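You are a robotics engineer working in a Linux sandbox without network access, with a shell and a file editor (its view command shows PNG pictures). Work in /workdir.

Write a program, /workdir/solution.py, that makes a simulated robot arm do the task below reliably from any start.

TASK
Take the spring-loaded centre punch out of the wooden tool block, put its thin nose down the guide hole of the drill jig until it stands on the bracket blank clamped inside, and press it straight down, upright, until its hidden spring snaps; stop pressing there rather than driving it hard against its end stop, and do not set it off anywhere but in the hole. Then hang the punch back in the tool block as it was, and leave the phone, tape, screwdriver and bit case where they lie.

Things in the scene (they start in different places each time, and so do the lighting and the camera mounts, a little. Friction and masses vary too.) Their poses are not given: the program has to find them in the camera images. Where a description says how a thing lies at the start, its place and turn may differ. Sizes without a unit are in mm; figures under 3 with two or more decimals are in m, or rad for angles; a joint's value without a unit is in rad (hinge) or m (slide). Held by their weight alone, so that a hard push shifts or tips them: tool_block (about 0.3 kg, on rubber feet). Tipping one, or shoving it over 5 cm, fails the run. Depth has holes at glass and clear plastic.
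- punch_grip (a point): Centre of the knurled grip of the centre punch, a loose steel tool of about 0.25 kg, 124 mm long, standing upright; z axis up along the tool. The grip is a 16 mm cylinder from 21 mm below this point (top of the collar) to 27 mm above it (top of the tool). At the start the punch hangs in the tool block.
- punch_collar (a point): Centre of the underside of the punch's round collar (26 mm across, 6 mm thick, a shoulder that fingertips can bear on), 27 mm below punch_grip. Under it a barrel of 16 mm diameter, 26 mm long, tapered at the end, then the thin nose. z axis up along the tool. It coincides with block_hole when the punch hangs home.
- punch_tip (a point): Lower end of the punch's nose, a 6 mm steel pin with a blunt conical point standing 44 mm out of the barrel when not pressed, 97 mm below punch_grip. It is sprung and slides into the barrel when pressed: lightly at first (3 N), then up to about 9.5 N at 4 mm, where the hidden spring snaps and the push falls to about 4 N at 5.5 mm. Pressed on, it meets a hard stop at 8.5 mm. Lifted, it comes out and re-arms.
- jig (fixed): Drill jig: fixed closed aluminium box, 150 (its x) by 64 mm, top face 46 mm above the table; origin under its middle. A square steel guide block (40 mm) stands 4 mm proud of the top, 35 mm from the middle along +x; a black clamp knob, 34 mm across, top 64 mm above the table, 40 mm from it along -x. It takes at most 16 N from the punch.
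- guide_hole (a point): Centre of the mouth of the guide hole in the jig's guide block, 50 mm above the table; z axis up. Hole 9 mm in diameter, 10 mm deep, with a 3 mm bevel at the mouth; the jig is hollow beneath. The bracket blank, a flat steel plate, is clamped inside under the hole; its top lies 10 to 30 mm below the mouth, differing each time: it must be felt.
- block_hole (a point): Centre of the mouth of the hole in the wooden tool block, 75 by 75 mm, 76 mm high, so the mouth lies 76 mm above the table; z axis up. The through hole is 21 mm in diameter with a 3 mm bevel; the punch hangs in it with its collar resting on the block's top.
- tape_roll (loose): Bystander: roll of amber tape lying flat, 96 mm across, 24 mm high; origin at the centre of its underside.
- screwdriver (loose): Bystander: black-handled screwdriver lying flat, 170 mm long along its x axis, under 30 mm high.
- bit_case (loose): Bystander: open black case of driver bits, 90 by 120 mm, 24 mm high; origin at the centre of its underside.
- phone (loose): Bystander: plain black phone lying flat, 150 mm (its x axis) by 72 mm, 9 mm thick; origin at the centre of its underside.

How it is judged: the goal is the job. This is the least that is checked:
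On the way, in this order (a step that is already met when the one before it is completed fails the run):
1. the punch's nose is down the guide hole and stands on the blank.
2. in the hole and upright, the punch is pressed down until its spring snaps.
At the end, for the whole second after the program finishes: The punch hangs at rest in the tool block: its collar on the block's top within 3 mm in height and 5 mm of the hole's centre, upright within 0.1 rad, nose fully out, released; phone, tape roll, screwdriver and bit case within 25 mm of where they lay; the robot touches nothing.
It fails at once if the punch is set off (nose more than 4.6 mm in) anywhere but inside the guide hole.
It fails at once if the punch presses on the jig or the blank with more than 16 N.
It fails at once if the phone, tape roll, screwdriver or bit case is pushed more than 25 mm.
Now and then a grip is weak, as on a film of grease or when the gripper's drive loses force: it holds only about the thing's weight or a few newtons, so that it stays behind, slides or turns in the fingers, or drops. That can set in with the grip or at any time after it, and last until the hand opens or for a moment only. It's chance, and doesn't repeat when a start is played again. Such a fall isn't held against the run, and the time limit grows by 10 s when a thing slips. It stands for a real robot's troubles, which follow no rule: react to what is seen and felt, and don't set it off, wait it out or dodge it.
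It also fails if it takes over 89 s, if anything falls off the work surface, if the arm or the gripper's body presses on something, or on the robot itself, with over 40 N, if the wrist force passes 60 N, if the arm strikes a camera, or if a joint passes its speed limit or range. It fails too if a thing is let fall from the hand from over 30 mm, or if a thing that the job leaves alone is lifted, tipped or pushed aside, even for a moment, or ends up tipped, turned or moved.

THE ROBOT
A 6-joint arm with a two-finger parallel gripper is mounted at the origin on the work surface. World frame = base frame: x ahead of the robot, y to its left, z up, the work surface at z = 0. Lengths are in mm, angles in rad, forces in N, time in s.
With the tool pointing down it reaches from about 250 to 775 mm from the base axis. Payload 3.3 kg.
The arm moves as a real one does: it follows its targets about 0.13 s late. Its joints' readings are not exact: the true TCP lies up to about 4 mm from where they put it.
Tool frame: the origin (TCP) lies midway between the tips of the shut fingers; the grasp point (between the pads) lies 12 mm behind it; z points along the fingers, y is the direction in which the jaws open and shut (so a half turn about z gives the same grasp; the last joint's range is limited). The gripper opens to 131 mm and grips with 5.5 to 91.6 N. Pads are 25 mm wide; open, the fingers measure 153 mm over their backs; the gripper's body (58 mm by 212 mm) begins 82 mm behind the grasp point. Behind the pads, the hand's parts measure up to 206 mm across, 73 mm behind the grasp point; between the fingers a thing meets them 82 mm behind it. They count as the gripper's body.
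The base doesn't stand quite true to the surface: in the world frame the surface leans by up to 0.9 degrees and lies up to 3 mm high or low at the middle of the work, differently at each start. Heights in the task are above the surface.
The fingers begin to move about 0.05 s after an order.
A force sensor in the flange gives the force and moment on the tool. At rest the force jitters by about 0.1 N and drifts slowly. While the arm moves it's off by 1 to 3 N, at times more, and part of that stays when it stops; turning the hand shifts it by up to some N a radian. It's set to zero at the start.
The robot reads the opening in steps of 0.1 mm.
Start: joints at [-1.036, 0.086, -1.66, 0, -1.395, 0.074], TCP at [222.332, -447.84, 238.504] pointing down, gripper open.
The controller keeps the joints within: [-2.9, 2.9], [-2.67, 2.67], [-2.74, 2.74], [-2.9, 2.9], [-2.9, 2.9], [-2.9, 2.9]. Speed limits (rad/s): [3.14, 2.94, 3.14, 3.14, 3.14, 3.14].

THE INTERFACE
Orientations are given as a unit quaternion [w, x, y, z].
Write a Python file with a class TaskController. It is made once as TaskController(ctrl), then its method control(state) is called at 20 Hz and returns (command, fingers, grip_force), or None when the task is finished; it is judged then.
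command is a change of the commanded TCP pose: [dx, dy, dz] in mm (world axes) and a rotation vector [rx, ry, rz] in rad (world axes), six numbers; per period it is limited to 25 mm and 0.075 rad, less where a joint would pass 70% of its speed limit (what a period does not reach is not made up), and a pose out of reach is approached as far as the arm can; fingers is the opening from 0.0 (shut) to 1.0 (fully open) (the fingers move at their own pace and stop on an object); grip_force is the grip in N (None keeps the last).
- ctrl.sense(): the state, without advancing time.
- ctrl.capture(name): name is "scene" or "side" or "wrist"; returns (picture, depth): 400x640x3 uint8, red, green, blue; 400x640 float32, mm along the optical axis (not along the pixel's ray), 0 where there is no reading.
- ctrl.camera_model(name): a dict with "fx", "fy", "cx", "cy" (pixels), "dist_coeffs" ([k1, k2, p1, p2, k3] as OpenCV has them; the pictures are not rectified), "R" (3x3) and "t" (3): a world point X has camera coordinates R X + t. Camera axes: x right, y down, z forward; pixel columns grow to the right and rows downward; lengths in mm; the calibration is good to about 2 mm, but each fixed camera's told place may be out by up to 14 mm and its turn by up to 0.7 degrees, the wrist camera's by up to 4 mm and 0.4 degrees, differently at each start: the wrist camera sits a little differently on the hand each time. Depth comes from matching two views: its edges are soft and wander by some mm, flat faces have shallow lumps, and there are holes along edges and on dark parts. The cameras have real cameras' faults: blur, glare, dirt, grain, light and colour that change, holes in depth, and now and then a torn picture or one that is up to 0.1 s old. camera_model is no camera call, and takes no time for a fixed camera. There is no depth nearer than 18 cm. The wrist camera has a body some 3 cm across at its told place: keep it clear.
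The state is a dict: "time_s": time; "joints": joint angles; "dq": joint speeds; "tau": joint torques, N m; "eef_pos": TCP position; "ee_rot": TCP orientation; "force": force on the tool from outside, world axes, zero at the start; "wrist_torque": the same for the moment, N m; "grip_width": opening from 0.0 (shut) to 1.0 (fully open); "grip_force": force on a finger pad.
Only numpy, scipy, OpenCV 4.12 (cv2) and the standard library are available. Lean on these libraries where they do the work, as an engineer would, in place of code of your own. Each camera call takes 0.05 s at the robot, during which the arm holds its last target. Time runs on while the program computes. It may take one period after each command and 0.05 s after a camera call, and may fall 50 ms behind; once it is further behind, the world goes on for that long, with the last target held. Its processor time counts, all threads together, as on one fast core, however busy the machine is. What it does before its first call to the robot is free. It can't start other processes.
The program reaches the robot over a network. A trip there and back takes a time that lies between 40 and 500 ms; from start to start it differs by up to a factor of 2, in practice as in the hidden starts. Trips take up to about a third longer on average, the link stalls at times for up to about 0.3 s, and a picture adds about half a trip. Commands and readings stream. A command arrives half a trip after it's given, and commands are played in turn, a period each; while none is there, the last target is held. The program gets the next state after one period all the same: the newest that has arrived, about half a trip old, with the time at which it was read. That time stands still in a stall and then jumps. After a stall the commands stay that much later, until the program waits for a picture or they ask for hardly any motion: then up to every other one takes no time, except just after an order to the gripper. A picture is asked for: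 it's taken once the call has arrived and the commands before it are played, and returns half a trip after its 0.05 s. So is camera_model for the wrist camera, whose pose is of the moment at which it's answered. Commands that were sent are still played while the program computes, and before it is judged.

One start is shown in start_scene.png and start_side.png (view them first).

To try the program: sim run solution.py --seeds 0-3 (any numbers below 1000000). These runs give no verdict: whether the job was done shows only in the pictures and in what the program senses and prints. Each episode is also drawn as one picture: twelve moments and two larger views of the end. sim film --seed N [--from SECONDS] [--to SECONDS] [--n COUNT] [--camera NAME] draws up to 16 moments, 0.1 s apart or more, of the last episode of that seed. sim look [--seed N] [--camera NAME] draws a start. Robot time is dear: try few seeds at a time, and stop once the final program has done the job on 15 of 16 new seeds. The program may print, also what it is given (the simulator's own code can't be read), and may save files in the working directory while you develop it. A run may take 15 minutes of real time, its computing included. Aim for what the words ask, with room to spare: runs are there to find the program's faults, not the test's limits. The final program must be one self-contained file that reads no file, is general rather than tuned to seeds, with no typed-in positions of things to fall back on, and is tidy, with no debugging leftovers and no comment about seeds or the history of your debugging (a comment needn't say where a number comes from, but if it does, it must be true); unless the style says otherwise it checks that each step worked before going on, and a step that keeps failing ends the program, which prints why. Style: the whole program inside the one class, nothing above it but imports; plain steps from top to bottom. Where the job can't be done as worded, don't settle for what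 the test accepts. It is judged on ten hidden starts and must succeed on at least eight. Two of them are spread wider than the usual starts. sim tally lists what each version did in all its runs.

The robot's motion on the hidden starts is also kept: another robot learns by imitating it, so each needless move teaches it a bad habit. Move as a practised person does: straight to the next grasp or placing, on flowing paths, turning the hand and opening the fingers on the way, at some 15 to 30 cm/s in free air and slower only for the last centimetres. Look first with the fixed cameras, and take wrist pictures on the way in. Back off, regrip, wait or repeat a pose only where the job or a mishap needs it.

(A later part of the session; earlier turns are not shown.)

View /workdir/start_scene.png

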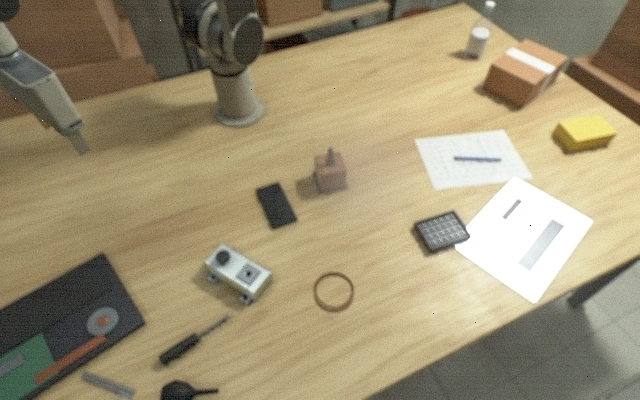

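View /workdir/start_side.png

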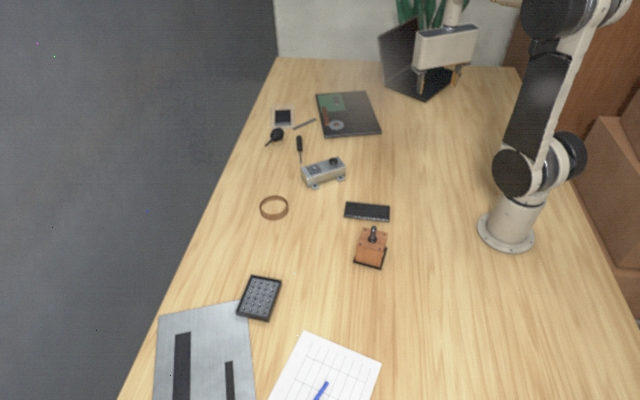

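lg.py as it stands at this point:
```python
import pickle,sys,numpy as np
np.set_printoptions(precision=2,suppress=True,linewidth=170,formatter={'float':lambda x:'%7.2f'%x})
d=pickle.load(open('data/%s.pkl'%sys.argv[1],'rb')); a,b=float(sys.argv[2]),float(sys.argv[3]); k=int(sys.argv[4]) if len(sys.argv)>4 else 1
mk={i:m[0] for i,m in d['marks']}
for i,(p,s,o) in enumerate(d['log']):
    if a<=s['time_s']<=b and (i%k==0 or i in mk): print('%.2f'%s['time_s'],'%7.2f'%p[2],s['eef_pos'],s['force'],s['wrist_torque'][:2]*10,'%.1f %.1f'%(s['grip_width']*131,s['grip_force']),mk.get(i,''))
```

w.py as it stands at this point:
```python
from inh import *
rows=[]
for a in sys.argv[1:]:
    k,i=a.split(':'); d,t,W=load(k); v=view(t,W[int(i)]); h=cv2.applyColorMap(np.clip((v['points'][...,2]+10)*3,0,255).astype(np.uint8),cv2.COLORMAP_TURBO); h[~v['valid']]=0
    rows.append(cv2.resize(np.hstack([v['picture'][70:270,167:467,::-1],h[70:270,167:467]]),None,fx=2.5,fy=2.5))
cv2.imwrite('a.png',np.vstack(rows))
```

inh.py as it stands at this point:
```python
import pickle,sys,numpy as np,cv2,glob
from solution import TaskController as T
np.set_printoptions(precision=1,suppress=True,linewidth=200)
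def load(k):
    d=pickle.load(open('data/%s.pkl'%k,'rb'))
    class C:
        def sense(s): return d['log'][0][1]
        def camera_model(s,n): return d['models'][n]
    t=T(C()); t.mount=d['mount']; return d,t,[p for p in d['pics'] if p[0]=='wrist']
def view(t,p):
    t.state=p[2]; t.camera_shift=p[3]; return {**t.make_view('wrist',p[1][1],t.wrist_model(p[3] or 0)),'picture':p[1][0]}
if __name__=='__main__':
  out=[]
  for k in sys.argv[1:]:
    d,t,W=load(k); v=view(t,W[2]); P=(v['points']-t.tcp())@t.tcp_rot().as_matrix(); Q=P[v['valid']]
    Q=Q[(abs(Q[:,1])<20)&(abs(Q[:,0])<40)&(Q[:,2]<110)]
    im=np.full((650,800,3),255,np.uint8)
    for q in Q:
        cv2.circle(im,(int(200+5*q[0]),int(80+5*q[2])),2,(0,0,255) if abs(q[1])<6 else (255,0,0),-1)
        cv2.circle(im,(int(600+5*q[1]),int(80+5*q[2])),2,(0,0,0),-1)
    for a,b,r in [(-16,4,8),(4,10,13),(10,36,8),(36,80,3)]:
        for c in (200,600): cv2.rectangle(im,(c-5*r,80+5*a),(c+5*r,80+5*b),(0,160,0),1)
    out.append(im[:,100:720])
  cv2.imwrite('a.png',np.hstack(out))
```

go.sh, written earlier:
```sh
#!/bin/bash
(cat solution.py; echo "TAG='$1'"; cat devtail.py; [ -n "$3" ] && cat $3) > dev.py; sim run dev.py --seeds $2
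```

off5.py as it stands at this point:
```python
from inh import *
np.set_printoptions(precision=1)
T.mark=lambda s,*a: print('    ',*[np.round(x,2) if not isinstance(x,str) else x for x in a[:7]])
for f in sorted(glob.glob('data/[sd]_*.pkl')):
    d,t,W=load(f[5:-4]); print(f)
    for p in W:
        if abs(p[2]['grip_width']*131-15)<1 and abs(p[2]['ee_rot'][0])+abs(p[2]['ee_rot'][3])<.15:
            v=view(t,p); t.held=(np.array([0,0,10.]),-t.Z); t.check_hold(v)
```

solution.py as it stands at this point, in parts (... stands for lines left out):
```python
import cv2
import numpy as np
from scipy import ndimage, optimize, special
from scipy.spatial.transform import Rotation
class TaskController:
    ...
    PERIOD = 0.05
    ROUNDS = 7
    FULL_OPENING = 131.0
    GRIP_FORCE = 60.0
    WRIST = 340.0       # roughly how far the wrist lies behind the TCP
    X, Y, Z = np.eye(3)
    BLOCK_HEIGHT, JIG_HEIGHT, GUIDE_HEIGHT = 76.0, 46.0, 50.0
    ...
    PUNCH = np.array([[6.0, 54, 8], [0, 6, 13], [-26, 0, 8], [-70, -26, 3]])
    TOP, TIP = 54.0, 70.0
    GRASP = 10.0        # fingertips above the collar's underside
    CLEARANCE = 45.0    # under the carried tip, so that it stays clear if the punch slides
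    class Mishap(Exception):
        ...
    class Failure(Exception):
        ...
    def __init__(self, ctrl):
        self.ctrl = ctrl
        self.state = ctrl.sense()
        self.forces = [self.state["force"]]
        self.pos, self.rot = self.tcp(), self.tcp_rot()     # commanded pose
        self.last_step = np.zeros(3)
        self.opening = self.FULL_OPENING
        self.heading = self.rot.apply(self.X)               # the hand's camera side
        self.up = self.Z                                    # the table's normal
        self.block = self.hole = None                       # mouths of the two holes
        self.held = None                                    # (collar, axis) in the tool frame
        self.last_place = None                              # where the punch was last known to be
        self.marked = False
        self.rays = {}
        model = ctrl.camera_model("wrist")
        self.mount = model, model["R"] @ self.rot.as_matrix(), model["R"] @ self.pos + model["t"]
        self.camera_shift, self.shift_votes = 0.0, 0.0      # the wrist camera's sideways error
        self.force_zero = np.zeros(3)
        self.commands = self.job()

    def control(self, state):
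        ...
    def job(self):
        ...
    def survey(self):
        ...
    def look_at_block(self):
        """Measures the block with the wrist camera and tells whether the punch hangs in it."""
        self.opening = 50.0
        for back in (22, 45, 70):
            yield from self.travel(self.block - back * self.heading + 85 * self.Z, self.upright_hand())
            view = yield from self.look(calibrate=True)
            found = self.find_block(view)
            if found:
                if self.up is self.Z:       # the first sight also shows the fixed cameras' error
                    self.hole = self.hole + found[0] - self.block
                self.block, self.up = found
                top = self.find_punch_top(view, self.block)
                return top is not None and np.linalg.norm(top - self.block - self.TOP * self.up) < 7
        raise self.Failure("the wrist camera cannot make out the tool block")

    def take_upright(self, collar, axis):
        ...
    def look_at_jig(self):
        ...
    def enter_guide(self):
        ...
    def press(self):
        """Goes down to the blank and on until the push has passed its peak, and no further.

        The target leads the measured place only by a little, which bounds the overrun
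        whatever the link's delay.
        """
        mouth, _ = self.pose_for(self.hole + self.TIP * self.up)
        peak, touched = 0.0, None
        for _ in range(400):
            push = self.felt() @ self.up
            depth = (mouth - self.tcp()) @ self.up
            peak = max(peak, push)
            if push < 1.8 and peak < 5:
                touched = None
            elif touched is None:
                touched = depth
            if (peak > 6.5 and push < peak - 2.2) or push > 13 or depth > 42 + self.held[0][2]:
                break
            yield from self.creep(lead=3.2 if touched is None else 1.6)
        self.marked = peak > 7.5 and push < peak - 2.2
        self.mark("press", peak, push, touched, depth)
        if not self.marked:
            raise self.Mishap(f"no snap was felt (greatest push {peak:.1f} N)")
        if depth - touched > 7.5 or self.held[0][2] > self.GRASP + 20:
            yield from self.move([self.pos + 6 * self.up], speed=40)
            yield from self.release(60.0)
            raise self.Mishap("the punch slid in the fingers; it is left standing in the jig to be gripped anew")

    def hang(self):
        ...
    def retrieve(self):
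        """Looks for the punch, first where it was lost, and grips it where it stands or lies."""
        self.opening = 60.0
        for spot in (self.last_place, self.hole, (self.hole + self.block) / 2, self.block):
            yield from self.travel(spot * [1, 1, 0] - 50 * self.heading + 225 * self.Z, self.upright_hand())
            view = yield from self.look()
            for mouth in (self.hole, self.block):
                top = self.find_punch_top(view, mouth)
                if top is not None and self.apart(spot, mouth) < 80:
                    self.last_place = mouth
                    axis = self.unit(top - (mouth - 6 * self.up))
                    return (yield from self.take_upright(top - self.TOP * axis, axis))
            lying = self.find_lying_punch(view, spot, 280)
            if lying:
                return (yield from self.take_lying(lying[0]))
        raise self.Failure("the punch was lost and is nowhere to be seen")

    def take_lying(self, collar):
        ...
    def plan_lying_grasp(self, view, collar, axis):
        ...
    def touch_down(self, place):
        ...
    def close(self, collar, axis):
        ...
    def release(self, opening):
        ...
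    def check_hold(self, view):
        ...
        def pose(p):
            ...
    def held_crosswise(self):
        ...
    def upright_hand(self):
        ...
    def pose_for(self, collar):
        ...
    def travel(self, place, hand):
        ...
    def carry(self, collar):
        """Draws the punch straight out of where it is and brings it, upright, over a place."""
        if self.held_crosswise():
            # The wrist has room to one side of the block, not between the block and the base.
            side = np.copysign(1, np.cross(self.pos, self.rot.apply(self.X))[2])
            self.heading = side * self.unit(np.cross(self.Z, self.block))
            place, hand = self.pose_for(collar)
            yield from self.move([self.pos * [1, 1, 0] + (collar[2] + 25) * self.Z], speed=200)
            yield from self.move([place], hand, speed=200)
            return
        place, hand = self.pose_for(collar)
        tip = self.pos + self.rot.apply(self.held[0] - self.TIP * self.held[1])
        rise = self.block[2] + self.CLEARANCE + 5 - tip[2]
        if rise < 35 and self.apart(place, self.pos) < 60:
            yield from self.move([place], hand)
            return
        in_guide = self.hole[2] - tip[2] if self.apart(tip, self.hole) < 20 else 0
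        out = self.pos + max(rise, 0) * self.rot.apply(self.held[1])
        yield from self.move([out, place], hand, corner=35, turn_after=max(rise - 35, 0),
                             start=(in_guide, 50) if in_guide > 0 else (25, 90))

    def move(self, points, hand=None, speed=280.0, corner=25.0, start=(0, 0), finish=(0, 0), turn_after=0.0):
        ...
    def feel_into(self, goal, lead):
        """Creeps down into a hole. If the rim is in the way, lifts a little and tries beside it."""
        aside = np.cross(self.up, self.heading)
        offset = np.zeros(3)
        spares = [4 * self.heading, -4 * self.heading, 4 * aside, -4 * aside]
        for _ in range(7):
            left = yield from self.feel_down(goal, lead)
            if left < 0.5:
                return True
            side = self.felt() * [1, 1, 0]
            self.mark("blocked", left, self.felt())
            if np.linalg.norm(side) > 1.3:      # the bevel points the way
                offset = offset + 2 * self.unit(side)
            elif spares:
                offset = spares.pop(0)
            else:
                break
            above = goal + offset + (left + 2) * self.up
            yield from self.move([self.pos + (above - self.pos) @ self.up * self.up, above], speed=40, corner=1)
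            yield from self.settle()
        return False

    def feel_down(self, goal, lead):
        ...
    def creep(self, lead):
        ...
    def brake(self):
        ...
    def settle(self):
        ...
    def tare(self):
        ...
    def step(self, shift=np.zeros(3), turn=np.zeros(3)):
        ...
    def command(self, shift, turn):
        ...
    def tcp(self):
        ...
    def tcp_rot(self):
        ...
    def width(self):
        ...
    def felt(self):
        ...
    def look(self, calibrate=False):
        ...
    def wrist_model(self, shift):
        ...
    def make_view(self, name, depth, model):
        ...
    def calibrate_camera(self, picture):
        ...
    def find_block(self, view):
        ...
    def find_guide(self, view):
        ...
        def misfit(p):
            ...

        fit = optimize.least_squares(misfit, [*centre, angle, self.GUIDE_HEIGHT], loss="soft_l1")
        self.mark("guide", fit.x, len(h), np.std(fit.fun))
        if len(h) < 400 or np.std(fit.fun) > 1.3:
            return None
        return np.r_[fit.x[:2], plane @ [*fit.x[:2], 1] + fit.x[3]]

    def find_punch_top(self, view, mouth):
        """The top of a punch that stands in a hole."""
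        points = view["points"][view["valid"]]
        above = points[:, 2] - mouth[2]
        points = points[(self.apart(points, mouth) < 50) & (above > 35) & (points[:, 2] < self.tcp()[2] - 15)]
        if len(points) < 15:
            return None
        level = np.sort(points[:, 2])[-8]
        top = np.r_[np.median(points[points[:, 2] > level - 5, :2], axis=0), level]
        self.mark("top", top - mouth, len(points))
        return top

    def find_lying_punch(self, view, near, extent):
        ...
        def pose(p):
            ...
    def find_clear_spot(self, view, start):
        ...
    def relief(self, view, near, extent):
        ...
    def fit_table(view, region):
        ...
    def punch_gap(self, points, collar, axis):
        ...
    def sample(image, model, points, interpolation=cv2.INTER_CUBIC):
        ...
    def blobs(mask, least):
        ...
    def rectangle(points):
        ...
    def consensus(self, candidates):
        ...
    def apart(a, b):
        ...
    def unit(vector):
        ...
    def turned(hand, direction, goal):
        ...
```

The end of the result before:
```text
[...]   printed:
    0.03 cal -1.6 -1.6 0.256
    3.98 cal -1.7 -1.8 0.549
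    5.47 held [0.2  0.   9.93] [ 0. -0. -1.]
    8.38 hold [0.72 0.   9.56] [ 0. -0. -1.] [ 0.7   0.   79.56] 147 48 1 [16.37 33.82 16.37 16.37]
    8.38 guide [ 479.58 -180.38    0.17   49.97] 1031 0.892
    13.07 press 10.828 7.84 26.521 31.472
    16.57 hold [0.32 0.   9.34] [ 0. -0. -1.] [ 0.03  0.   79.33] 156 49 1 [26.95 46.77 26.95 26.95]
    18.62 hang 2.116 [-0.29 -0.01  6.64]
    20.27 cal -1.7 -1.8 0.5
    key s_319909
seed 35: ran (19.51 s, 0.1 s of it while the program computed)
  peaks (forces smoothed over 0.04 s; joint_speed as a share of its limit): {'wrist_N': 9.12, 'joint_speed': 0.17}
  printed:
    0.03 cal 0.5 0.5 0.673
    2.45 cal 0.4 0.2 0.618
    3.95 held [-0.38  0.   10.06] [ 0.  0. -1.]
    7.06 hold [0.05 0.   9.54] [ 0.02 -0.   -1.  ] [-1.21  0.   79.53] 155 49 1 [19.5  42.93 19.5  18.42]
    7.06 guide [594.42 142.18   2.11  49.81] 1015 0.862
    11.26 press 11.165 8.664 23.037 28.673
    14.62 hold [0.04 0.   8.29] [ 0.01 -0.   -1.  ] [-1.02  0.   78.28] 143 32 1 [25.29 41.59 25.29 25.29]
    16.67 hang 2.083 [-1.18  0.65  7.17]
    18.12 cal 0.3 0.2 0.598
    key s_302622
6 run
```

```bash
cd /workdir; python3 - <<'E'
import pickle
d=pickle.load(open('data/s_314413.pkl','rb'))
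for i,m in d['marks'][:12]: print(i,m)
E
python3 lg.py s_314413 3.8 8 3; python3 lg.py s_302622 10 12 3; python3 w.py s_314413:1 s_314413:2
```

View /workdir/a.png

```text
0 ('cal', np.float64(-0.4), np.float64(-0.4), np.float64(0.46340809305925523))
66 ('cal', np.float64(-0.4), np.float64(-0.5), np.float64(0.6522067787881869))
66 ('block', array([532.46728516, 177.9499054 ]), array([74.20749664, 74.05134583]))
66 ('top', array([13.53649902, 41.00880432, 62.82180853]), 160)
87 ('top', array([-0.3772583 ,  1.18585205, 55.05490179]), 90)
124 ('held', array([-0.15372797, -0.        ,  9.88480874]), array([ 7.94608364e-05,  0.00000000e+00, -9.99999997e-01]))
169 ('hold', array([-0.41627259,  0.        , 12.02515653]), array([-0.00508614, -0.        , -0.99998707]), array([-6.02429546e-02,  0.00000000e+00,  8.20242511e+01]), 164, np.int64(53), 1, [np.float64(19.53675093305263), np.float64(38.79291611525339), np.float64(19.536750933034124), np.float64(19.5367509331712)])
169 ('guide', array([ 4.52700905e+02, -7.81758911e+01,  9.45026962e-02,  4.96494679e+01]), 1024, np.float64(0.8424256844598804))
251 ('press', np.float64(10.799130949607344), np.float64(6.277894858390223), np.float64(23.96397403070885), np.float64(28.582348592698366))
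303 ('hold', array([-0.84636555,  0.        , 11.38416153]), array([ 0.00585481, -0.        , -0.99998286]), array([-1.25620249,  0.        , 81.38296176]), 169, np.int64(63), 1, [np.float64(25.157557195192023), np.float64(25.15755719919629), np.float64(25.157557197149632), np.float64(29.549837974634563)])
347 ('hang', np.float64(1.4708024500349821), array([-2.27585084, -0.59406639,  7.46750201]))
379 ('cal', np.float64(-0.4), np.float64(-0.5), np.float64(0.6297907408430871))
3.85  163.20 [ 524.00  200.51  161.85] [  -0.21   -0.40   -0.16] [   0.06    0.01] 50.0 0.0 top
4.21  175.94 [ 524.48  200.73  161.64] [  -0.08   -0.12   -0.28] [  -0.11   -0.03] 51.7 0.0 
4.36  203.73 [ 523.53  200.66  164.07] [  -0.39    0.79   -0.99] [  -0.12    0.07] 59.6 0.0 
4.51  222.85 [ 522.96  200.69  181.64] [   1.03   -0.66   -1.21] [  -0.06    0.20] 60.0 0.0 
4.66  225.04 [ 523.51  203.29  210.21] [   0.44    0.28    0.86] [  -0.23   -0.14] 60.0 0.0 
4.81  225.04 [ 518.67  214.61  223.43] [  -0.42    0.51    0.50] [   0.12    0.33] 60.0 0.0 
4.96  225.04 [ 513.54  225.43  224.69] [  -0.03    1.35    0.05] [   0.75    0.49] 60.0 0.0 
5.11  224.04 [ 512.81  227.05  224.83] [   0.12   -0.35   -0.27] [   0.07    0.52] 60.0 0.0 top
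5.42  214.09 [ 512.83  227.00  225.21] [   0.15   -0.27    0.15] [   0.02    0.30] 58.3 0.0 
5.58  194.10 [ 511.44  225.37  222.13] [  -0.88    0.40    0.45] [   0.48    0.85] 39.6 0.0 
5.72  173.36 [ 515.99  217.41  209.76] [  -0.59   -0.49    1.27] [   0.57    0.24] 38.1 0.0 
5.88  152.57 [ 520.81  204.16  187.40] [  -1.09    0.59    0.86] [   0.18    0.18] 38.1 0.0 
6.03  128.84 [ 526.04  191.35  165.56] [  -1.24   -0.60    0.70] [   0.05   -0.02] 37.9 0.0 
6.17  105.81 [ 530.61  181.24  143.96] [   0.35   -0.49    0.30] [  -0.34   -0.26] 37.9 0.0 
6.33   93.65 [ 531.56  178.38  119.84] [   0.55   -0.06   -0.55] [   0.31   -0.06] 37.9 0.0 
6.47   87.06 [ 531.03  177.78  100.36] [  -0.58    1.37   -0.89] [   0.34    0.22] 37.9 0.0 
6.62   87.06 [ 531.70  177.80   90.40] [  -0.53    0.38   -1.27] [   0.39    0.06] 37.9 0.0 
6.78   87.06 [ 531.81  177.81   87.01] [  -0.10    0.10   -0.20] [   0.17    0.12] 37.9 0.0 
6.92   87.06 [ 532.12  177.94   86.97] [  -0.31    0.06    0.10] [   0.25    0.00] 36.3 0.0 
7.08   87.06 [ 532.17  177.94   86.97] [  -0.48    0.09    0.32] [   0.43    0.01] 20.5 0.0 
7.12   88.37 [ 532.16  177.93   86.95] [   0.95    1.23    1.76] [   0.99   -1.85] 15.1 60.5 held
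7.22   94.75 [ 532.15  177.90   86.93] [  -0.75    0.50    3.34] [   0.83    0.34] 15.0 60.0 
7.38  108.23 [ 532.11  177.86   86.92] [   0.41    1.22    3.00] [   1.80   -1.77] 15.0 60.0 
7.53  127.09 [ 528.53  176.26   93.03] [   0.04   -0.55   -4.59] [   0.46   -0.22] 15.0 60.0 
7.67  161.13 [ 530.88  177.14  111.27] [   0.76    0.81   -3.62] [   0.45   -0.19] 15.0 60.0 
7.82  190.81 [ 531.21  177.13  135.05] [   1.22    0.15   -4.28] [   0.48    0.01] 15.0 60.0 
7.97  201.95 [ 531.78  177.15  170.95] [  -0.26   -0.40   -2.16] [   0.50   -0.27] 15.0 60.0 
10.01  107.77 [ 594.79  141.25  110.97] [  -0.56   -0.03   -2.31] [  -0.30    2.10] 15.0 60.0 
10.16  105.52 [ 594.81  141.23  108.72] [  -0.93   -0.07   -1.71] [  -0.19    2.33] 15.0 60.0 
10.31  104.02 [ 594.84  141.24  106.51] [  -1.34   -0.76    0.61] [  -0.68    2.94] 15.0 60.0 
10.46  103.31 [ 594.91  141.25  104.69] [  -2.31   -0.47    1.38] [  -1.26    4.58] 15.0 60.0 
10.61  102.30 [ 594.99  141.26  103.90] [  -2.42   -0.54    4.31] [  -2.04    6.36] 15.0 60.0 
10.76  101.61 [ 595.09  141.28  103.22] [  -2.88   -0.90    6.97] [  -3.21    7.91] 15.0 60.0 
10.91  100.89 [ 595.10  141.27  102.49] [  -3.09   -1.34    7.71] [  -4.06    8.33] 15.0 60.0 
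11.06  100.20 [ 595.10  141.28  101.81] [  -2.99   -1.24    8.52] [  -4.28    8.35] 15.0 60.6 
11.21   99.60 [ 595.12  141.29  101.20] [  -2.94   -1.25    7.75] [  -4.24    8.52] 15.0 60.7 
11.26  100.83 [ 595.10  141.30  100.88] [  -2.76   -1.18    6.44] [  -3.99    7.66] 15.0 60.7 press
11.36  105.05 [ 595.03  141.28  100.04] [  -1.99   -0.86    4.51] [  -3.19    5.75] 15.0 60.5 
11.51  112.48 [ 595.00  141.26   99.73] [  -1.69   -1.06    2.95] [  -2.69    4.56] 15.0 60.4 
11.66  119.91 [ 593.38  140.81  101.76] [   0.47   -0.30    3.95] [   0.59   -2.33] 15.0 60.3 
11.81  127.34 [ 593.62  140.88  111.28] [  -0.66    0.43   -1.84] [   0.11    0.09] 15.0 60.2 
11.96  139.04 [ 594.34  141.12  120.66] [   0.76   -0.46   -3.17] [   0.07   -0.09] 15.0 60.2
```

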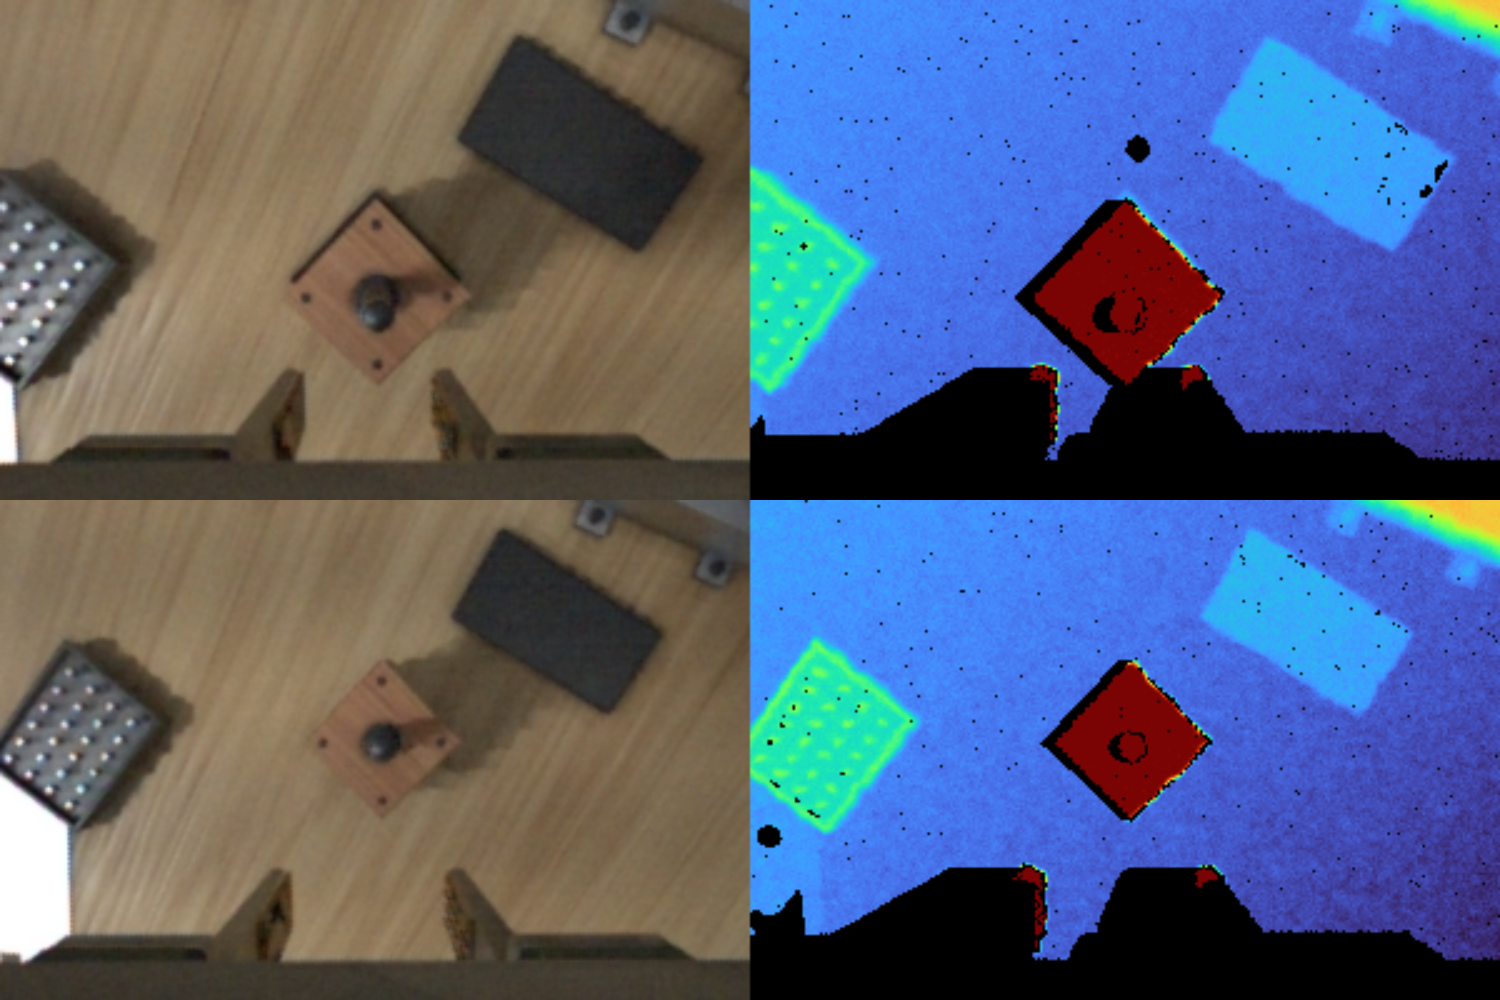

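```bash
cd /workdir; python3 - <<'E'
s=open('solution.py').read()
def rep(a,b):
    global s
    assert s.count(a)==1,(s.count(a),a); s=s.replace(a,b)
def span(a,b,new):
    global s
    i=s.index(a); j=s.index(b,i); s=s[:i]+new+s[j:]
span("    def find_punch_top(","        level = np.sort",'''    def find_punch_top(self, view, mouth, radius):
        """The top of a punch that stands in a hole, leaning by up to the radius."""
        z = view["points"][..., 2]
        near = view["valid"] & (self.apart(view["points"], mouth) < radius)
        parts = self.blobs(near & (z > mouth[2] + 35) & (z < self.tcp()[2] - 15), 20)
        if not parts:
            return None
        points = view["points"][parts[0]]
''')
rep("self.find_punch_top(view, self.block)","self.find_punch_top(view, self.block, 16)")
rep("self.find_punch_top(view, mouth)","self.find_punch_top(view, mouth, 55)")
rep("push > 13","push > 14")
rep("else (25, 90))","else (15, 60))")
rep("(left + 2) * self.up","(left + 5) * self.up")
rep("if self.up is self.Z:       #","if not self.block_measured:     #")
rep("                self.block, self.up = found\n","                (self.block, self.up), self.block_measured = found, True\n")
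rep("        self.marked = False\n","        self.block_measured = self.marked = False\n")
rep('''        if depth - touched > 7.5 or''','''        print(f"Snap felt: peak {peak:.1f} N, falling to {push:.1f} N; blank {touched:.0f} mm below the mouth.")
        if depth - touched > 7.5 or''')
open('src.py','w').write(s)
E
cat > mk.sh <<'E'
grep -v 'self\.mark(' src.py > solution.py
E
sed -i 's/cat solution.py/cat src.py/' go.sh; sh mk.sh; cat > off6.py <<'E'
from inh import *
for f in sorted(glob.glob('data/[sd]_*.pkl')):
    d,t,W=load(f[5:-4]); B=[m[1] for _,m in d['marks'] if m[0]=='block']; G=[m[1] for _,m in d['marks'] if m[0]=='guide']; o=[]
    t.block=np.r_[B[0],76]
    for p in W:
        if p[2]['grip_width']*131>45 and p[2]['eef_pos'][2]>150:
            v=view(t,p)
            if t.apart(t.tcp(),t.block)<60:
                b=t.find_block(v); r=b and t.find_punch_top(v,b[0],16); o.append(r if r is None else r-b[0])
            elif G and t.apart(t.tcp(),G[0])<80:
                h=np.r_[G[0][:2],52]; r=t.find_punch_top(v,h,55); o.append(('jig',r if r is None else r-h))
    print(f,*o)
E
python3 off6.py; cat solution.py
```

```text
data/d_252193.pkl [ 1.  -1.9 54.3] [ 2.4 -0.2 54.6]
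data/d_253671.pkl [ 0.8 -1.2 54.3] [ 0.   1.1 54.2]
data/d_261231.pkl [ 0.6 -0.3 54.7] ('jig', None) [ 1.7  3.6 54.7] [ 0.9  3.1 54.9]
data/d_265758.pkl [ 0.9 -1.5 54. ] [ 1.3 -1.1 54.1]
data/d_273078.pkl [ 1.1 -1.1 54.4] [ 1.  -1.4 53.8]
data/d_287422.pkl [ 0.1 -1.3 54.1] [ 4.9  8.2 66.7] [-0.8  5.4 78.9] [ 1.6  3.  54. ]
data/d_289880.pkl [ 0.2 -1.2 54.5] ('jig', array([-12.6,  36.1,  97.4])) [-0.  -2.8 54.3]
data/d_291444.pkl [ 0.6 -1.5 54.4] [ 1.3  1.8 54.2] [ 1.3 -0.2 54.1]
data/d_296630.pkl [-0.2 -1.5 54.4] ('jig', array([ 26.4, -17.5,  86.7])) [ 0.7 -2.  54. ]
data/d_302885.pkl [-0.2 -2.4 54.4] [ 0.7 -3.8 54.3] [ 0.6 -0.4 54.4]
data/d_314349.pkl [-0.3 -1.3 54.1] [ 1.7 -3.1 54.5] None
data/d_321510.pkl [ 1.4 -0.8 54.6] [ 2.4  3.1 54.4] [ 1.7  0.7 54.8]
data/d_337826.pkl [-0.  -0.7 54.4] ('jig', array([-13.4,  30.9,  86.8])) [-0.2 -0.  54.4]
data/d_338796.pkl [-0.3 -1.2 53.7] [-0.2 -1.6 54.2] [ 2.6  1.2 54.3]
data/s_271998.pkl [-0.6 -0.8 54.1] [ 1.6 -2.7 54.2]
data/s_280103.pkl [-0.2 -1.7 53.9] [-0.3 -1.3 54.1]
data/s_289546.pkl [ 0.4 -1.2 54.5] [ 1.3 -2.  54.4]
data/s_293863.pkl [ 0.1 -1.7 54.5] [ 0.7 -2.3 54.3]
data/s_293932.pkl [ 0.5 -0.6 53.9] [ 0.8 -1.3 53.9]
data/s_302622.pkl [ 0.2 -2.  54.4] [ 2.3 -2.9 54.3]
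data/s_313171.pkl [-0.1  0.3 54.1] [ 0.7 -1.4 54.6]
data/s_314413.pkl [ 0.1 -0.4 53.9] [-1.7  0.  54.4] [ 2.5 -0.5 53.9]
data/s_319909.pkl [ 0.3 -1.9 54.2] [ 2.1 -0.5 54.5]
data/s_326888.pkl [ 0.  -2.5 54.3] [ 1.3 -0.9 54.5]
import cv2
import numpy as np
from scipy import ndimage, optimize, special
from scipy.spatial.transform import Rotation


class TaskController:
    """Takes the centre punch, sets it off in the jig's guide hole and hangs it back.

    The job is a generator that yields one command per period. Lengths in mm, forces in N.
    """

    PERIOD = 0.05
    ROUNDS = 7
    FULL_OPENING = 131.0
    GRIP_FORCE = 60.0
    WRIST = 340.0       # roughly how far the wrist lies behind the TCP
    X, Y, Z = np.eye(3)

    BLOCK_HEIGHT, JIG_HEIGHT, GUIDE_HEIGHT = 76.0, 46.0, 50.0
    # The punch, along its axis from the collar's underside: (from, to, radius) of each part.
    PUNCH = np.array([[6.0, 54, 8], [0, 6, 13], [-26, 0, 8], [-70, -26, 3]])
    TOP, TIP = 54.0, 70.0
    GRASP = 10.0        # fingertips above the collar's underside
    CLEARANCE = 45.0    # under the carried tip, so that it stays clear if the punch slides

    class Mishap(Exception):
        """A step went wrong; the job goes on from what the next look shows."""

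    class Failure(Exception):
        """The job cannot go on."""

    def __init__(self, ctrl):
        self.ctrl = ctrl
        self.state = ctrl.sense()
        self.forces = [self.state["force"]]
        self.pos, self.rot = self.tcp(), self.tcp_rot()     # commanded pose
        self.last_step = np.zeros(3)
        self.opening = self.FULL_OPENING
        self.heading = self.rot.apply(self.X)               # the hand's camera side
        self.up = self.Z                                    # the table's normal
        self.block = self.hole = None                       # mouths of the two holes
        self.held = None                                    # (collar, axis) in the tool frame
        self.last_place = None                              # where the punch was last known to be
        self.block_measured = self.marked = False
        self.rays = {}
        model = ctrl.camera_model("wrist")
        self.mount = model, model["R"] @ self.rot.as_matrix(), model["R"] @ self.pos + model["t"]
        self.camera_shift, self.shift_votes = 0.0, 0.0      # the wrist camera's sideways error
        self.force_zero = np.zeros(3)
        self.commands = self.job()

    def control(self, state):
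        self.state = state
        self.forces = self.forces[-2:] + [state["force"]]
        try:
            return next(self.commands, None)
        except self.Failure as why:
            print("Stopped:", why)
            return None

    # ------------------------------------------------------------------ the job

    def job(self):
        """Two rounds if all goes well: one does the work, the next sees the punch hang home."""
        self.calibrate_camera(self.ctrl.capture("wrist")[0])
        self.survey()
        self.last_place = self.block
        for _ in range(self.ROUNDS):
            try:
                if self.held is None:
                    at_block = self.apart(self.last_place, self.block) < 45
                    at_home = at_block and (yield from self.look_at_block())
                    if at_home and self.marked:
                        print("Done: the punch snapped in the guide hole and hangs in the block.")
                        return
                    if at_home:
                        yield from self.take_upright(self.block, self.up)
                    else:
                        yield from self.retrieve()
                    if not self.marked and not self.held_crosswise():
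                        yield from self.look_at_jig()
                        yield from self.enter_guide()
                        yield from self.press()
                yield from self.hang()
            except self.Mishap as why:
                print(f"Mishap at {self.state['time_s']:.1f} s: {why}")
                yield from self.brake()
        raise self.Failure("the mishaps above kept coming back")

    def survey(self):
        """Rough places of the block and the guide hole from the fixed cameras."""
        blocks, holes = [], []
        for name in ("scene", "side") * 3:
            view = self.make_view(name, self.ctrl.capture(name)[1], self.ctrl.camera_model(name))
            points = view["points"]
            reach = np.hypot(points[..., 0], points[..., 1])
            region = view["valid"] & (reach > 200) & (reach < 880) & (points[..., 0] > 50)
            _, height = self.fit_table(view, region)
            for blob in self.blobs(region & (height > 33), 100):
                p, h = points[blob], height[blob]
                level = np.percentile(h, 60)
                top, raised = np.abs(h - level) < 8, h > level + 8
                if top.sum() < 50 or raised.sum() < 3:
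                    continue
                centre, size, angle = self.rectangle(p[top])
                along = np.array([np.cos(angle), np.sin(angle)])
                along *= np.sign(along @ (centre - p[raised, :2].mean(0)))      # away from the knob
                if np.abs(size - 75).max() < 22 and abs(level - self.BLOCK_HEIGHT) < 8:
                    blocks.append((np.abs(size - 75).sum(), [*centre, self.BLOCK_HEIGHT]))
                if np.abs(size - [150, 64]).max() < 22 and abs(level - self.JIG_HEIGHT) < 6:
                    holes.append((np.abs(size - [150, 64]).sum(), [*(centre + 35 * along), self.GUIDE_HEIGHT]))
            if name == "side" and blocks and holes:
                self.block, self.hole = self.consensus(blocks), self.consensus(holes)
                return
        raise self.Failure("the fixed cameras show no " + ("jig" if blocks else "tool block"))

    def look_at_block(self):
        """Measures the block with the wrist camera and tells whether the punch hangs in it."""
        self.opening = 50.0
        for back in (22, 45, 70):
            yield from self.travel(self.block - back * self.heading + 85 * self.Z, self.upright_hand())
            view = yield from self.look(calibrate=True)
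            found = self.find_block(view)
            if found:
                if not self.block_measured:     # the first sight also shows the fixed cameras' error
                    self.hole = self.hole + found[0] - self.block
                (self.block, self.up), self.block_measured = found, True
                top = self.find_punch_top(view, self.block, 16)
                return top is not None and np.linalg.norm(top - self.block - self.TOP * self.up) < 7
        raise self.Failure("the wrist camera cannot make out the tool block")

    def take_upright(self, collar, axis):
        """Grips the punch from above, along its axis, with the fingertips just over the collar."""
        grasp = collar + self.GRASP * axis
        hand = self.turned(self.rot, self.rot.apply(-self.Z), axis)
        self.opening = 38.0
        yield from self.move([grasp + 58 * axis, grasp], hand, speed=170, corner=12, finish=(12, 70))
        yield from self.close(collar, axis)

    def look_at_jig(self):
        """Carries the punch to the jig; one picture shows the hole and the punch in the hand."""
        for back in (20, 45, 70):
            yield from self.carry(self.hole - back * self.heading + (self.CLEARANCE + self.TIP) * self.up)
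            view = yield from self.look()
            self.check_hold(view)
            hole = self.find_guide(view)
            if hole is not None:
                self.hole = hole
                return
        raise self.Mishap("the wrist camera cannot make out the guide block")

    def enter_guide(self):
        """Feels the nose through the mouth of the guide hole, slowly enough not to set it off."""
        mouth, hand = self.pose_for(self.hole + self.TIP * self.up)
        yield from self.move([mouth + 20 * self.up, mouth + 4 * self.up], hand, speed=120, corner=12,
                             finish=(8, 40))
        yield from self.tare()
        if not (yield from self.feel_into(mouth - 7 * self.up, lead=2.2)):
            raise self.Mishap("the nose does not go down the guide hole")

    def press(self):
        """Goes down to the blank and on until the push has passed its peak, and no further.

        The target leads the measured place only by a little, which bounds the overrun
        whatever the link's delay.
        """
        mouth, _ = self.pose_for(self.hole + self.TIP * self.up)
        peak, touched = 0.0, None
        for _ in range(400):
            push = self.felt() @ self.up
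            depth = (mouth - self.tcp()) @ self.up
            peak = max(peak, push)
            if push < 1.8 and peak < 5:
                touched = None
            elif touched is None:
                touched = depth
            if (peak > 6.5 and push < peak - 2.2) or push > 14 or depth > 42 + self.held[0][2]:
                break
            yield from self.creep(lead=3.2 if touched is None else 1.6)
        self.marked = peak > 7.5 and push < peak - 2.2
        if not self.marked:
            raise self.Mishap(f"no snap was felt (greatest push {peak:.1f} N)")
        print(f"Snap felt: peak {peak:.1f} N, falling to {push:.1f} N; blank {touched:.0f} mm below the mouth.")
        if depth - touched > 7.5 or self.held[0][2] > self.GRASP + 20:
            yield from self.move([self.pos + 6 * self.up], speed=40)
            yield from self.release(60.0)
            raise self.Mishap("the punch slid in the fingers; it is left standing in the jig to be gripped anew")

    def hang(self):
        """Carries the punch to the block, lowers it until its collar is felt to bear, and lets go."""
        crosswise = self.held_crosswise()
        yield from self.carry(self.block + (self.CLEARANCE + self.TIP) * self.up)
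        if not crosswise:
            self.check_hold((yield from self.look()))
        home, hand = self.pose_for(self.block)
        start = self.TIP + 8 if crosswise else 3.0
        yield from self.move([home + 95 * self.up, home + start * self.up], hand, speed=200, corner=12,
                             finish=(28, 80))
        yield from self.tare()
        if crosswise and not (yield from self.feel_into(home + 12 * self.up, lead=2.8)):
            raise self.Mishap("the punch does not go down into the block")
        left = yield from self.feel_down(home - 2 * self.up, lead=1.3)
        if left > 15:
            raise self.Mishap("the punch does not go down into the block")
        yield from self.release(50.0)
        if crosswise:
            self.heading = self.unit(self.block * [1, 1, 0])
            back = self.pos - 45 * self.rot.apply(self.Z)
            yield from self.move([back, back + 90 * self.Z], speed=200)

    # ------------------------------------------------------------------ after a slip

    def retrieve(self):
        """Looks for the punch, first where it was lost, and grips it where it stands or lies."""
        self.opening = 60.0
        for spot in (self.last_place, self.hole, (self.hole + self.block) / 2, self.block):
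            yield from self.travel(spot * [1, 1, 0] - 50 * self.heading + 225 * self.Z, self.upright_hand())
            view = yield from self.look()
            for mouth in (self.hole, self.block):
                top = self.find_punch_top(view, mouth, 55)
                if top is not None and self.apart(spot, mouth) < 80:
                    self.last_place = mouth
                    axis = self.unit(top - (mouth - 6 * self.up))
                    return (yield from self.take_upright(top - self.TOP * axis, axis))
            lying = self.find_lying_punch(view, spot, 280)
            if lying:
                return (yield from self.take_lying(lying[0]))
        raise self.Failure("the punch was lost and is nowhere to be seen")

    def take_lying(self, collar):
        """Grips the lying punch with a leaning hand, which can then stand it upright.

        Where there is no room to lean, the punch is first moved to a clear part of the table.
        """
        for _ in range(8):
            self.last_place = collar
            yield from self.travel(collar - 35 * self.heading + 120 * self.Z, self.upright_hand())
            view = yield from self.look()
            found = self.find_lying_punch(view, collar, 150)
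            if not found:
                raise self.Mishap("the lying punch is not where it was seen")
            collar, axis = found
            if np.linalg.norm(collar - self.last_place) > 5:    # it may still be rolling
                continue
            lean, grasp, hand = self.plan_lying_grasp(view, collar, axis)
            self.opening = 36.0
            back = hand.apply(-self.Z)
            yield from self.move([grasp + 30 * back + 90 * self.Z], hand, speed=150)
            yield from self.move([grasp + 40 * back, grasp + 6 * self.up], speed=150, finish=(12, 40))
            yield from self.touch_down(grasp)
            yield from self.close(collar, axis)
            if lean > 0:
                return
            shift = self.find_clear_spot(view, collar + 30 * axis)
            place, collar = self.tcp() + shift, collar + shift
            yield from self.move([self.pos + 110 * self.Z, place + 110 * self.Z, place + 6 * self.up],
                                 speed=200, finish=(12, 40))
            yield from self.touch_down(place)
            yield from self.release(40.0)
        raise self.Mishap("the lying punch does not come to rest")

    def plan_lying_grasp(self, view, collar, axis):
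        """The hand leans over the punch's top end, as far as the reach and the things around allow."""
< truncated lines 289-439 >
...      route = np.stack([np.interp(share * t[-1], t, x) for x in path.T], 1)
        u = np.clip((share - wait) / (1 - wait), 0, 1)
        for shift, part in zip(np.diff(route, axis=0), np.diff(u * u * (3 - 2 * u))):
            yield from self.step(shift, part * turn)
            if self.state["force"] @ self.unit(shift) < -20:
                yield from self.move([self.tcp() - 10 * self.unit(shift)])
                raise self.Mishap("the hand ran into something")

    def feel_into(self, goal, lead):
        """Creeps down into a hole. If the rim is in the way, lifts a little and tries beside it."""
        aside = np.cross(self.up, self.heading)
        offset = np.zeros(3)
        spares = [4 * self.heading, -4 * self.heading, 4 * aside, -4 * aside]
        for _ in range(7):
            left = yield from self.feel_down(goal, lead)
            if left < 0.5:
                return True
            side = self.felt() * [1, 1, 0]
            if np.linalg.norm(side) > 1.3:      # the bevel points the way
                offset = offset + 2 * self.unit(side)
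            elif spares:
                offset = spares.pop(0)
            else:
                break
            above = goal + offset + (left + 5) * self.up
            yield from self.move([self.pos + (above - self.pos) @ self.up * self.up, above], speed=40, corner=1)
            yield from self.settle()
        return False

    def feel_down(self, goal, lead):
        """Creeps down to the goal's level or until something is touched; returns the way left."""
        touching = 0
        for _ in range(300):
            left = (self.tcp() - goal) @ self.up
            push, side = self.felt() @ self.up, np.linalg.norm(self.felt()[:2])
            touching = touching + 1 if push > 1.8 or side > 2.5 else 0
            if left < 0.5 or touching > 2 or push > 4.5:
                break
            yield from self.step() if touching else self.creep(lead)
        return left

    def creep(self, lead):
        """One period downward, with the target at most about `lead` below the measured place."""
        ahead = (self.tcp() - self.pos) @ self.up
        yield from self.step(-np.clip(lead - ahead, 0.02, lead / 4) * self.up)

    def brake(self):
        while np.linalg.norm(self.last_step) > 3:
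            yield self.command(self.last_step - 3 * self.unit(self.last_step), np.zeros(3))

    def settle(self):
        for _ in range(30):
            if np.linalg.norm(self.tcp() - self.pos) < 1.5 and np.abs(self.state["dq"]).max() < 0.02:
                return
            yield from self.step()

    def tare(self):
        yield from self.settle()
        self.force_zero = np.median(self.forces, axis=0)

    def step(self, shift=np.zeros(3), turn=np.zeros(3)):
        """One period, watching that a held punch is still between the fingers."""
        yield self.command(shift, turn)
        if self.held is not None:
            if self.width() < 9:
                self.held = None
                raise self.Mishap("the punch slipped out of the fingers")
            self.last_place = self.tcp()

    def command(self, shift, turn):
        self.pos, self.rot, self.last_step = self.pos + shift, Rotation.from_rotvec(turn) * self.rot, shift
        return np.r_[shift, turn], self.opening / self.FULL_OPENING, self.GRIP_FORCE

    def tcp(self):
        return np.array(self.state["eef_pos"], float)

    def tcp_rot(self):
        return Rotation.from_quat(np.roll(self.state["ee_rot"], -1))

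    def width(self):
        return self.state["grip_width"] * self.FULL_OPENING

    def felt(self):
        return self.state["force"] - self.force_zero

    # ------------------------------------------------------------------ seeing

    def look(self, calibrate=False):
        """A wrist picture with the arm at rest."""
        yield from self.settle()
        picture, depth = self.ctrl.capture("wrist")
        self.state = self.ctrl.sense()
        self.pos, self.rot = self.tcp(), self.tcp_rot()
        if calibrate:
            self.calibrate_camera(picture)
        return self.make_view("wrist", depth, self.wrist_model(self.camera_shift))

    def wrist_model(self, shift):
        model, R, t = self.mount
        world = R @ self.tcp_rot().as_matrix().T
        return {**model, "R": world, "t": t + shift * R[:, 1] - world @ self.tcp()}

    def make_view(self, name, depth, model):
        if name not in self.rays:
            K = np.array([[model["fx"], 0, model["cx"]], [0, model["fy"], model["cy"]], [0, 0, 1]])
            pixels = np.dstack(np.indices(depth.shape, np.float32)[::-1]).reshape(-1, 1, 2)
            flat = cv2.undistortPoints(pixels, K, np.asarray(model["dist_coeffs"]))
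            self.rays[name] = np.dstack([flat.reshape(*depth.shape, 2), np.ones_like(depth)])
        points = (self.rays[name] * depth[..., None] - np.float32(model["t"])) @ np.float32(model["R"])
        return {"depth": depth, "model": model, "points": points, "valid": depth > 0}

    def calibrate_camera(self, picture):
        """Finds the wrist camera's sideways error: the fingers mirror each other about the TCP.

        Pictures are pooled, as something dark behind a finger can hide its edge in one of them.
        """
        y, z = np.meshgrid(np.arange(-480, 481) * 0.2, np.arange(-46, 6))
        front = np.dstack([np.full_like(y, 12.5), y, z]) @ self.tcp_rot().as_matrix().T + self.tcp()
        shade = np.log(self.sample(picture, self.wrist_model(0.0), front) + 10.0)
        edges = np.sqrt(np.linalg.norm(ndimage.gaussian_filter1d(shade, 4, axis=1, order=1), axis=-1))
        edges -= ndimage.gaussian_filter1d(edges, 15, axis=1)
        edges *= np.abs(np.abs(y) - self.width() / 2 - 10) < 15
        shifts = np.arange(-60, 61)
        match = [(edges * np.roll(edges[:, ::-1], k, 1)).sum() / (edges ** 2).sum() for k in shifts]
        self.shift_votes = self.shift_votes + np.maximum(match, 0) ** 2
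        self.camera_shift = 0.1 * shifts[np.argmax(self.shift_votes)]

    def find_block(self, view):
        """The middle of the block's top and the table's normal."""
        distance = self.apart(view["points"], self.block)
        plane, height = self.fit_table(view, distance < 250)
        for top in self.blobs(view["valid"] & (distance < 120) & (np.abs(height - self.BLOCK_HEIGHT) < 3), 800):
            centre, size, _ = self.rectangle(view["points"][top])
            if np.abs(size - 74.5).max() < 4:
                return np.r_[centre, plane @ [*centre, 1] + np.median(height[top])], self.unit(np.r_[-plane[:2], 1])
        return None

    def find_guide(self, view):
        """The mouth of the guide hole, as the middle of the raised square around it."""
        points = view["points"]
        distance = self.apart(points, self.hole)
        plane, height = self.fit_table(view, distance < 250)
        tops = self.blobs(view["valid"] & (distance < 100) & (np.abs(height - self.GUIDE_HEIGHT - 0.5) < 2.5), 150)
        if not tops:
            return None
        centre, _, angle = self.rectangle(points[tops[0]])
        radius = self.apart(points, centre)
        use = view["valid"] & (radius > 10) & (radius < 31) & (np.abs(height - 48) < 6)
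        xy, h = points[use, :2], height[use]

        def misfit(p):
            u = (xy - p[:2]) @ [[np.cos(p[2]), -np.sin(p[2])], [np.sin(p[2]), np.cos(p[2])]]
            return p[3] - 4 + 4 * special.expit(20 - np.abs(u)).prod(1) - h

        fit = optimize.least_squares(misfit, [*centre, angle, self.GUIDE_HEIGHT], loss="soft_l1")
        if len(h) < 400 or np.std(fit.fun) > 1.3:
            return None
        return np.r_[fit.x[:2], plane @ [*fit.x[:2], 1] + fit.x[3]]

    def find_punch_top(self, view, mouth, radius):
        """The top of a punch that stands in a hole, leaning by up to the radius."""
        z = view["points"][..., 2]
        near = view["valid"] & (self.apart(view["points"], mouth) < radius)
        parts = self.blobs(near & (z > mouth[2] + 35) & (z < self.tcp()[2] - 15), 20)
        if not parts:
            return None
        points = view["points"][parts[0]]
        level = np.sort(points[:, 2])[-8]
        top = np.r_[np.median(points[points[:, 2] > level - 5, :2], axis=0), level]
        return top

    def find_lying_punch(self, view, near, extent):
        """(collar, axis) of the punch lying on its side: matches its relief, then fits its shape."""
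        grid, relief, height = self.relief(view, near, extent)
        relief = np.clip(np.nan_to_num(relief), 0, 35)
        u, v = np.meshgrid(*[np.arange(-62, 63, 2.0)] * 2)
        guesses = []
        for angle in np.radians(np.arange(0, 360, 12)):
            c, s = np.cos(angle), np.sin(angle)
            along, across = c * u + s * v, c * v - s * u
            shape = np.zeros_like(u)
            for low, high, radius in self.PUNCH[::-1]:
                part = (along >= low) & (along <= high) & (np.abs(across) < radius)
                shape[part] = (13 - 0.09 * along + np.sqrt(np.abs(radius ** 2 - across ** 2)))[part]
            window = (along > -40) & (along < 62) & (np.abs(across) < 17)
            kernel = np.float32((shape - shape[window].mean()) * window)
            total, squares = (cv2.filter2D(r, -1, np.float32(window)) for r in (relief, relief ** 2))
            spread = np.maximum(squares - total ** 2 / window.sum(), (kernel ** 2).sum() / 2)
            score = cv2.filter2D(relief, -1, kernel) / np.sqrt(spread)
            for _ in range(2):
                _, best, _, spot = cv2.minMaxLoc(score)
                guesses.append((best, grid[spot[1], spot[0]], angle))
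                cv2.circle(score, spot, 25, 0, -1)

        raised = view["valid"] & (height > 5) & (height < 50)
        cloud, area = view["points"][raised].astype(float), (view["depth"][raised] / view["model"]["fx"]) ** 2

        def pose(p):
            return p[:3], np.array([np.cos(p[3]) * np.cos(p[4]), np.sin(p[3]) * np.cos(p[4]), np.sin(p[4])])

        # The winner has the most surface that fits the punch, less the surface that does not.
        best, found = 650.0, None
        for _, collar, angle in sorted(guesses, key=lambda guess: -guess[0])[:20]:
            p = np.r_[collar, angle, -0.09]
            close = np.flatnonzero(self.apart(cloud, collar) < 80)
            close = close[self.punch_gap(cloud[close], *pose(p)) < 7]
            if area[close].sum() < 700:
                continue
            fit = optimize.least_squares(lambda p: self.punch_gap(cloud[close], *pose(p)), p, loss="cauchy",
                                         x_scale=[1, 1, 1, 0.03, 0.03], max_nfev=20)
            merit = area[close] @ np.sign(1.5 - np.abs(fit.fun))
            if merit > best and abs(fit.x[4]) < 0.5:
                best, found = merit, pose(fit.x)
        return found

    def find_clear_spot(self, view, start):
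        """The shift along the table from a place to a near one with bare table all round, well in reach."""
        grid, relief, _ = self.relief(view, start, 300)
        bare = ndimage.median_filter(np.abs(relief) < 4, 3)
        room = 2 * ndimage.distance_transform_edt(np.pad(bare, 1))[1:-1, 1:-1]
        off_reach = np.maximum(np.abs(self.apart(grid, np.zeros(2)) - 500) - 70, 0)
        merit = np.minimum(room, 100) - off_reach - 0.1 * self.apart(grid, start)
        best = np.unravel_index(np.argmax(merit), merit.shape)
        if room[best] < 55:
            raise self.Failure("there is no clear place to lay the punch down")
        shift = (grid[best] - start) * [1, 1, 0]
        return shift - (shift @ self.up) * self.Z

    def relief(self, view, near, extent):
        """A 2 mm grid at a lying punch's level, the heights seen on it, and those of all pixels."""
        plane, height = self.fit_table(view, self.apart(view["points"], near) < 350)
        x, y = np.meshgrid(*(np.arange(-extent, extent, 2.0) + c for c in near[:2]))
        grid = np.dstack([x, y, plane[0] * x + plane[1] * y + plane[2] + 13])
        known = np.float32(np.where(view["valid"], height, np.nan))
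        return grid, self.sample(known, view["model"], grid, cv2.INTER_NEAREST), height

    @staticmethod
    def fit_table(view, region):
        """The table's plane z = a x + b y + c, and every pixel's height above it."""
        points = view["points"]
        low = points[region & view["valid"] & (np.abs(points[..., 2]) < 60)][::7].astype(float)
        A = np.c_[low[:, :2], np.ones(len(low))]
        keep = np.abs(low[:, 2] - np.median(low[:, 2])) < 25
        for tolerance in (12, 7, 5, 3, 3):
            plane = np.linalg.lstsq(A[keep], low[keep, 2], rcond=None)[0]
            keep = np.abs(A @ plane - low[:, 2]) < tolerance
        return plane, points[..., 2] - points[..., :2] @ plane[:2] - plane[2]

    def punch_gap(self, points, collar, axis):
        """Distance of points from the punch's surface, negative inside."""
        along = (points - collar) @ axis
        radius = np.linalg.norm(points - collar - along[:, None] * axis, axis=1)
        low, high, size = self.PUNCH.T[..., None]
        return np.maximum(np.maximum(low - along, along - high), radius - size).min(0)

    # ------------------------------------------------------------------ geometry

    @staticmethod
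    def sample(image, model, points, interpolation=cv2.INTER_CUBIC):
        seen = points @ model["R"].T + model["t"]
        pixels = seen[..., :2] / seen[..., 2:] * [model["fx"], model["fy"]] + [model["cx"], model["cy"]]
        return cv2.remap(image, np.float32(pixels), None, interpolation, borderValue=np.nan)

    @staticmethod
    def blobs(mask, least):
        """The mask's connected parts of at least so many pixels, largest first."""
        mask = ndimage.binary_opening(mask, np.ones((2, 2)))
        _, labels, stats, _ = cv2.connectedComponentsWithStats(np.uint8(mask))
        areas = stats[:, cv2.CC_STAT_AREA]
        return [labels == i for i in np.argsort(-areas) if i > 0 and areas[i] >= least]

    @staticmethod
    def rectangle(points):
        """Centre, (length, width) and direction of the smallest rectangle round the points, from above."""
        centre, size, angle = cv2.minAreaRect(np.ascontiguousarray(points[:, :2], np.float32))
        return np.array(centre), np.sort(size)[::-1], np.radians(angle + 90 * (size[1] > size[0]))

    def consensus(self, candidates):
        """The mean of the best (misfit, place) candidate and those that agree with it."""
        places = np.array([place for _, place in sorted(candidates)])
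        return places[self.apart(places, places[0]) < 50].mean(0)

    @staticmethod
    def apart(a, b):
        return np.hypot(a[..., 0] - b[0], a[..., 1] - b[1])

    @staticmethod
    def unit(vector):
        return vector / (np.linalg.norm(vector) + 1e-12)

    @staticmethod
    def turned(hand, direction, goal):
        """The hand after the least turn that takes a direction to its goal."""
        return Rotation.align_vectors([goal], [direction])[0] * hand
```

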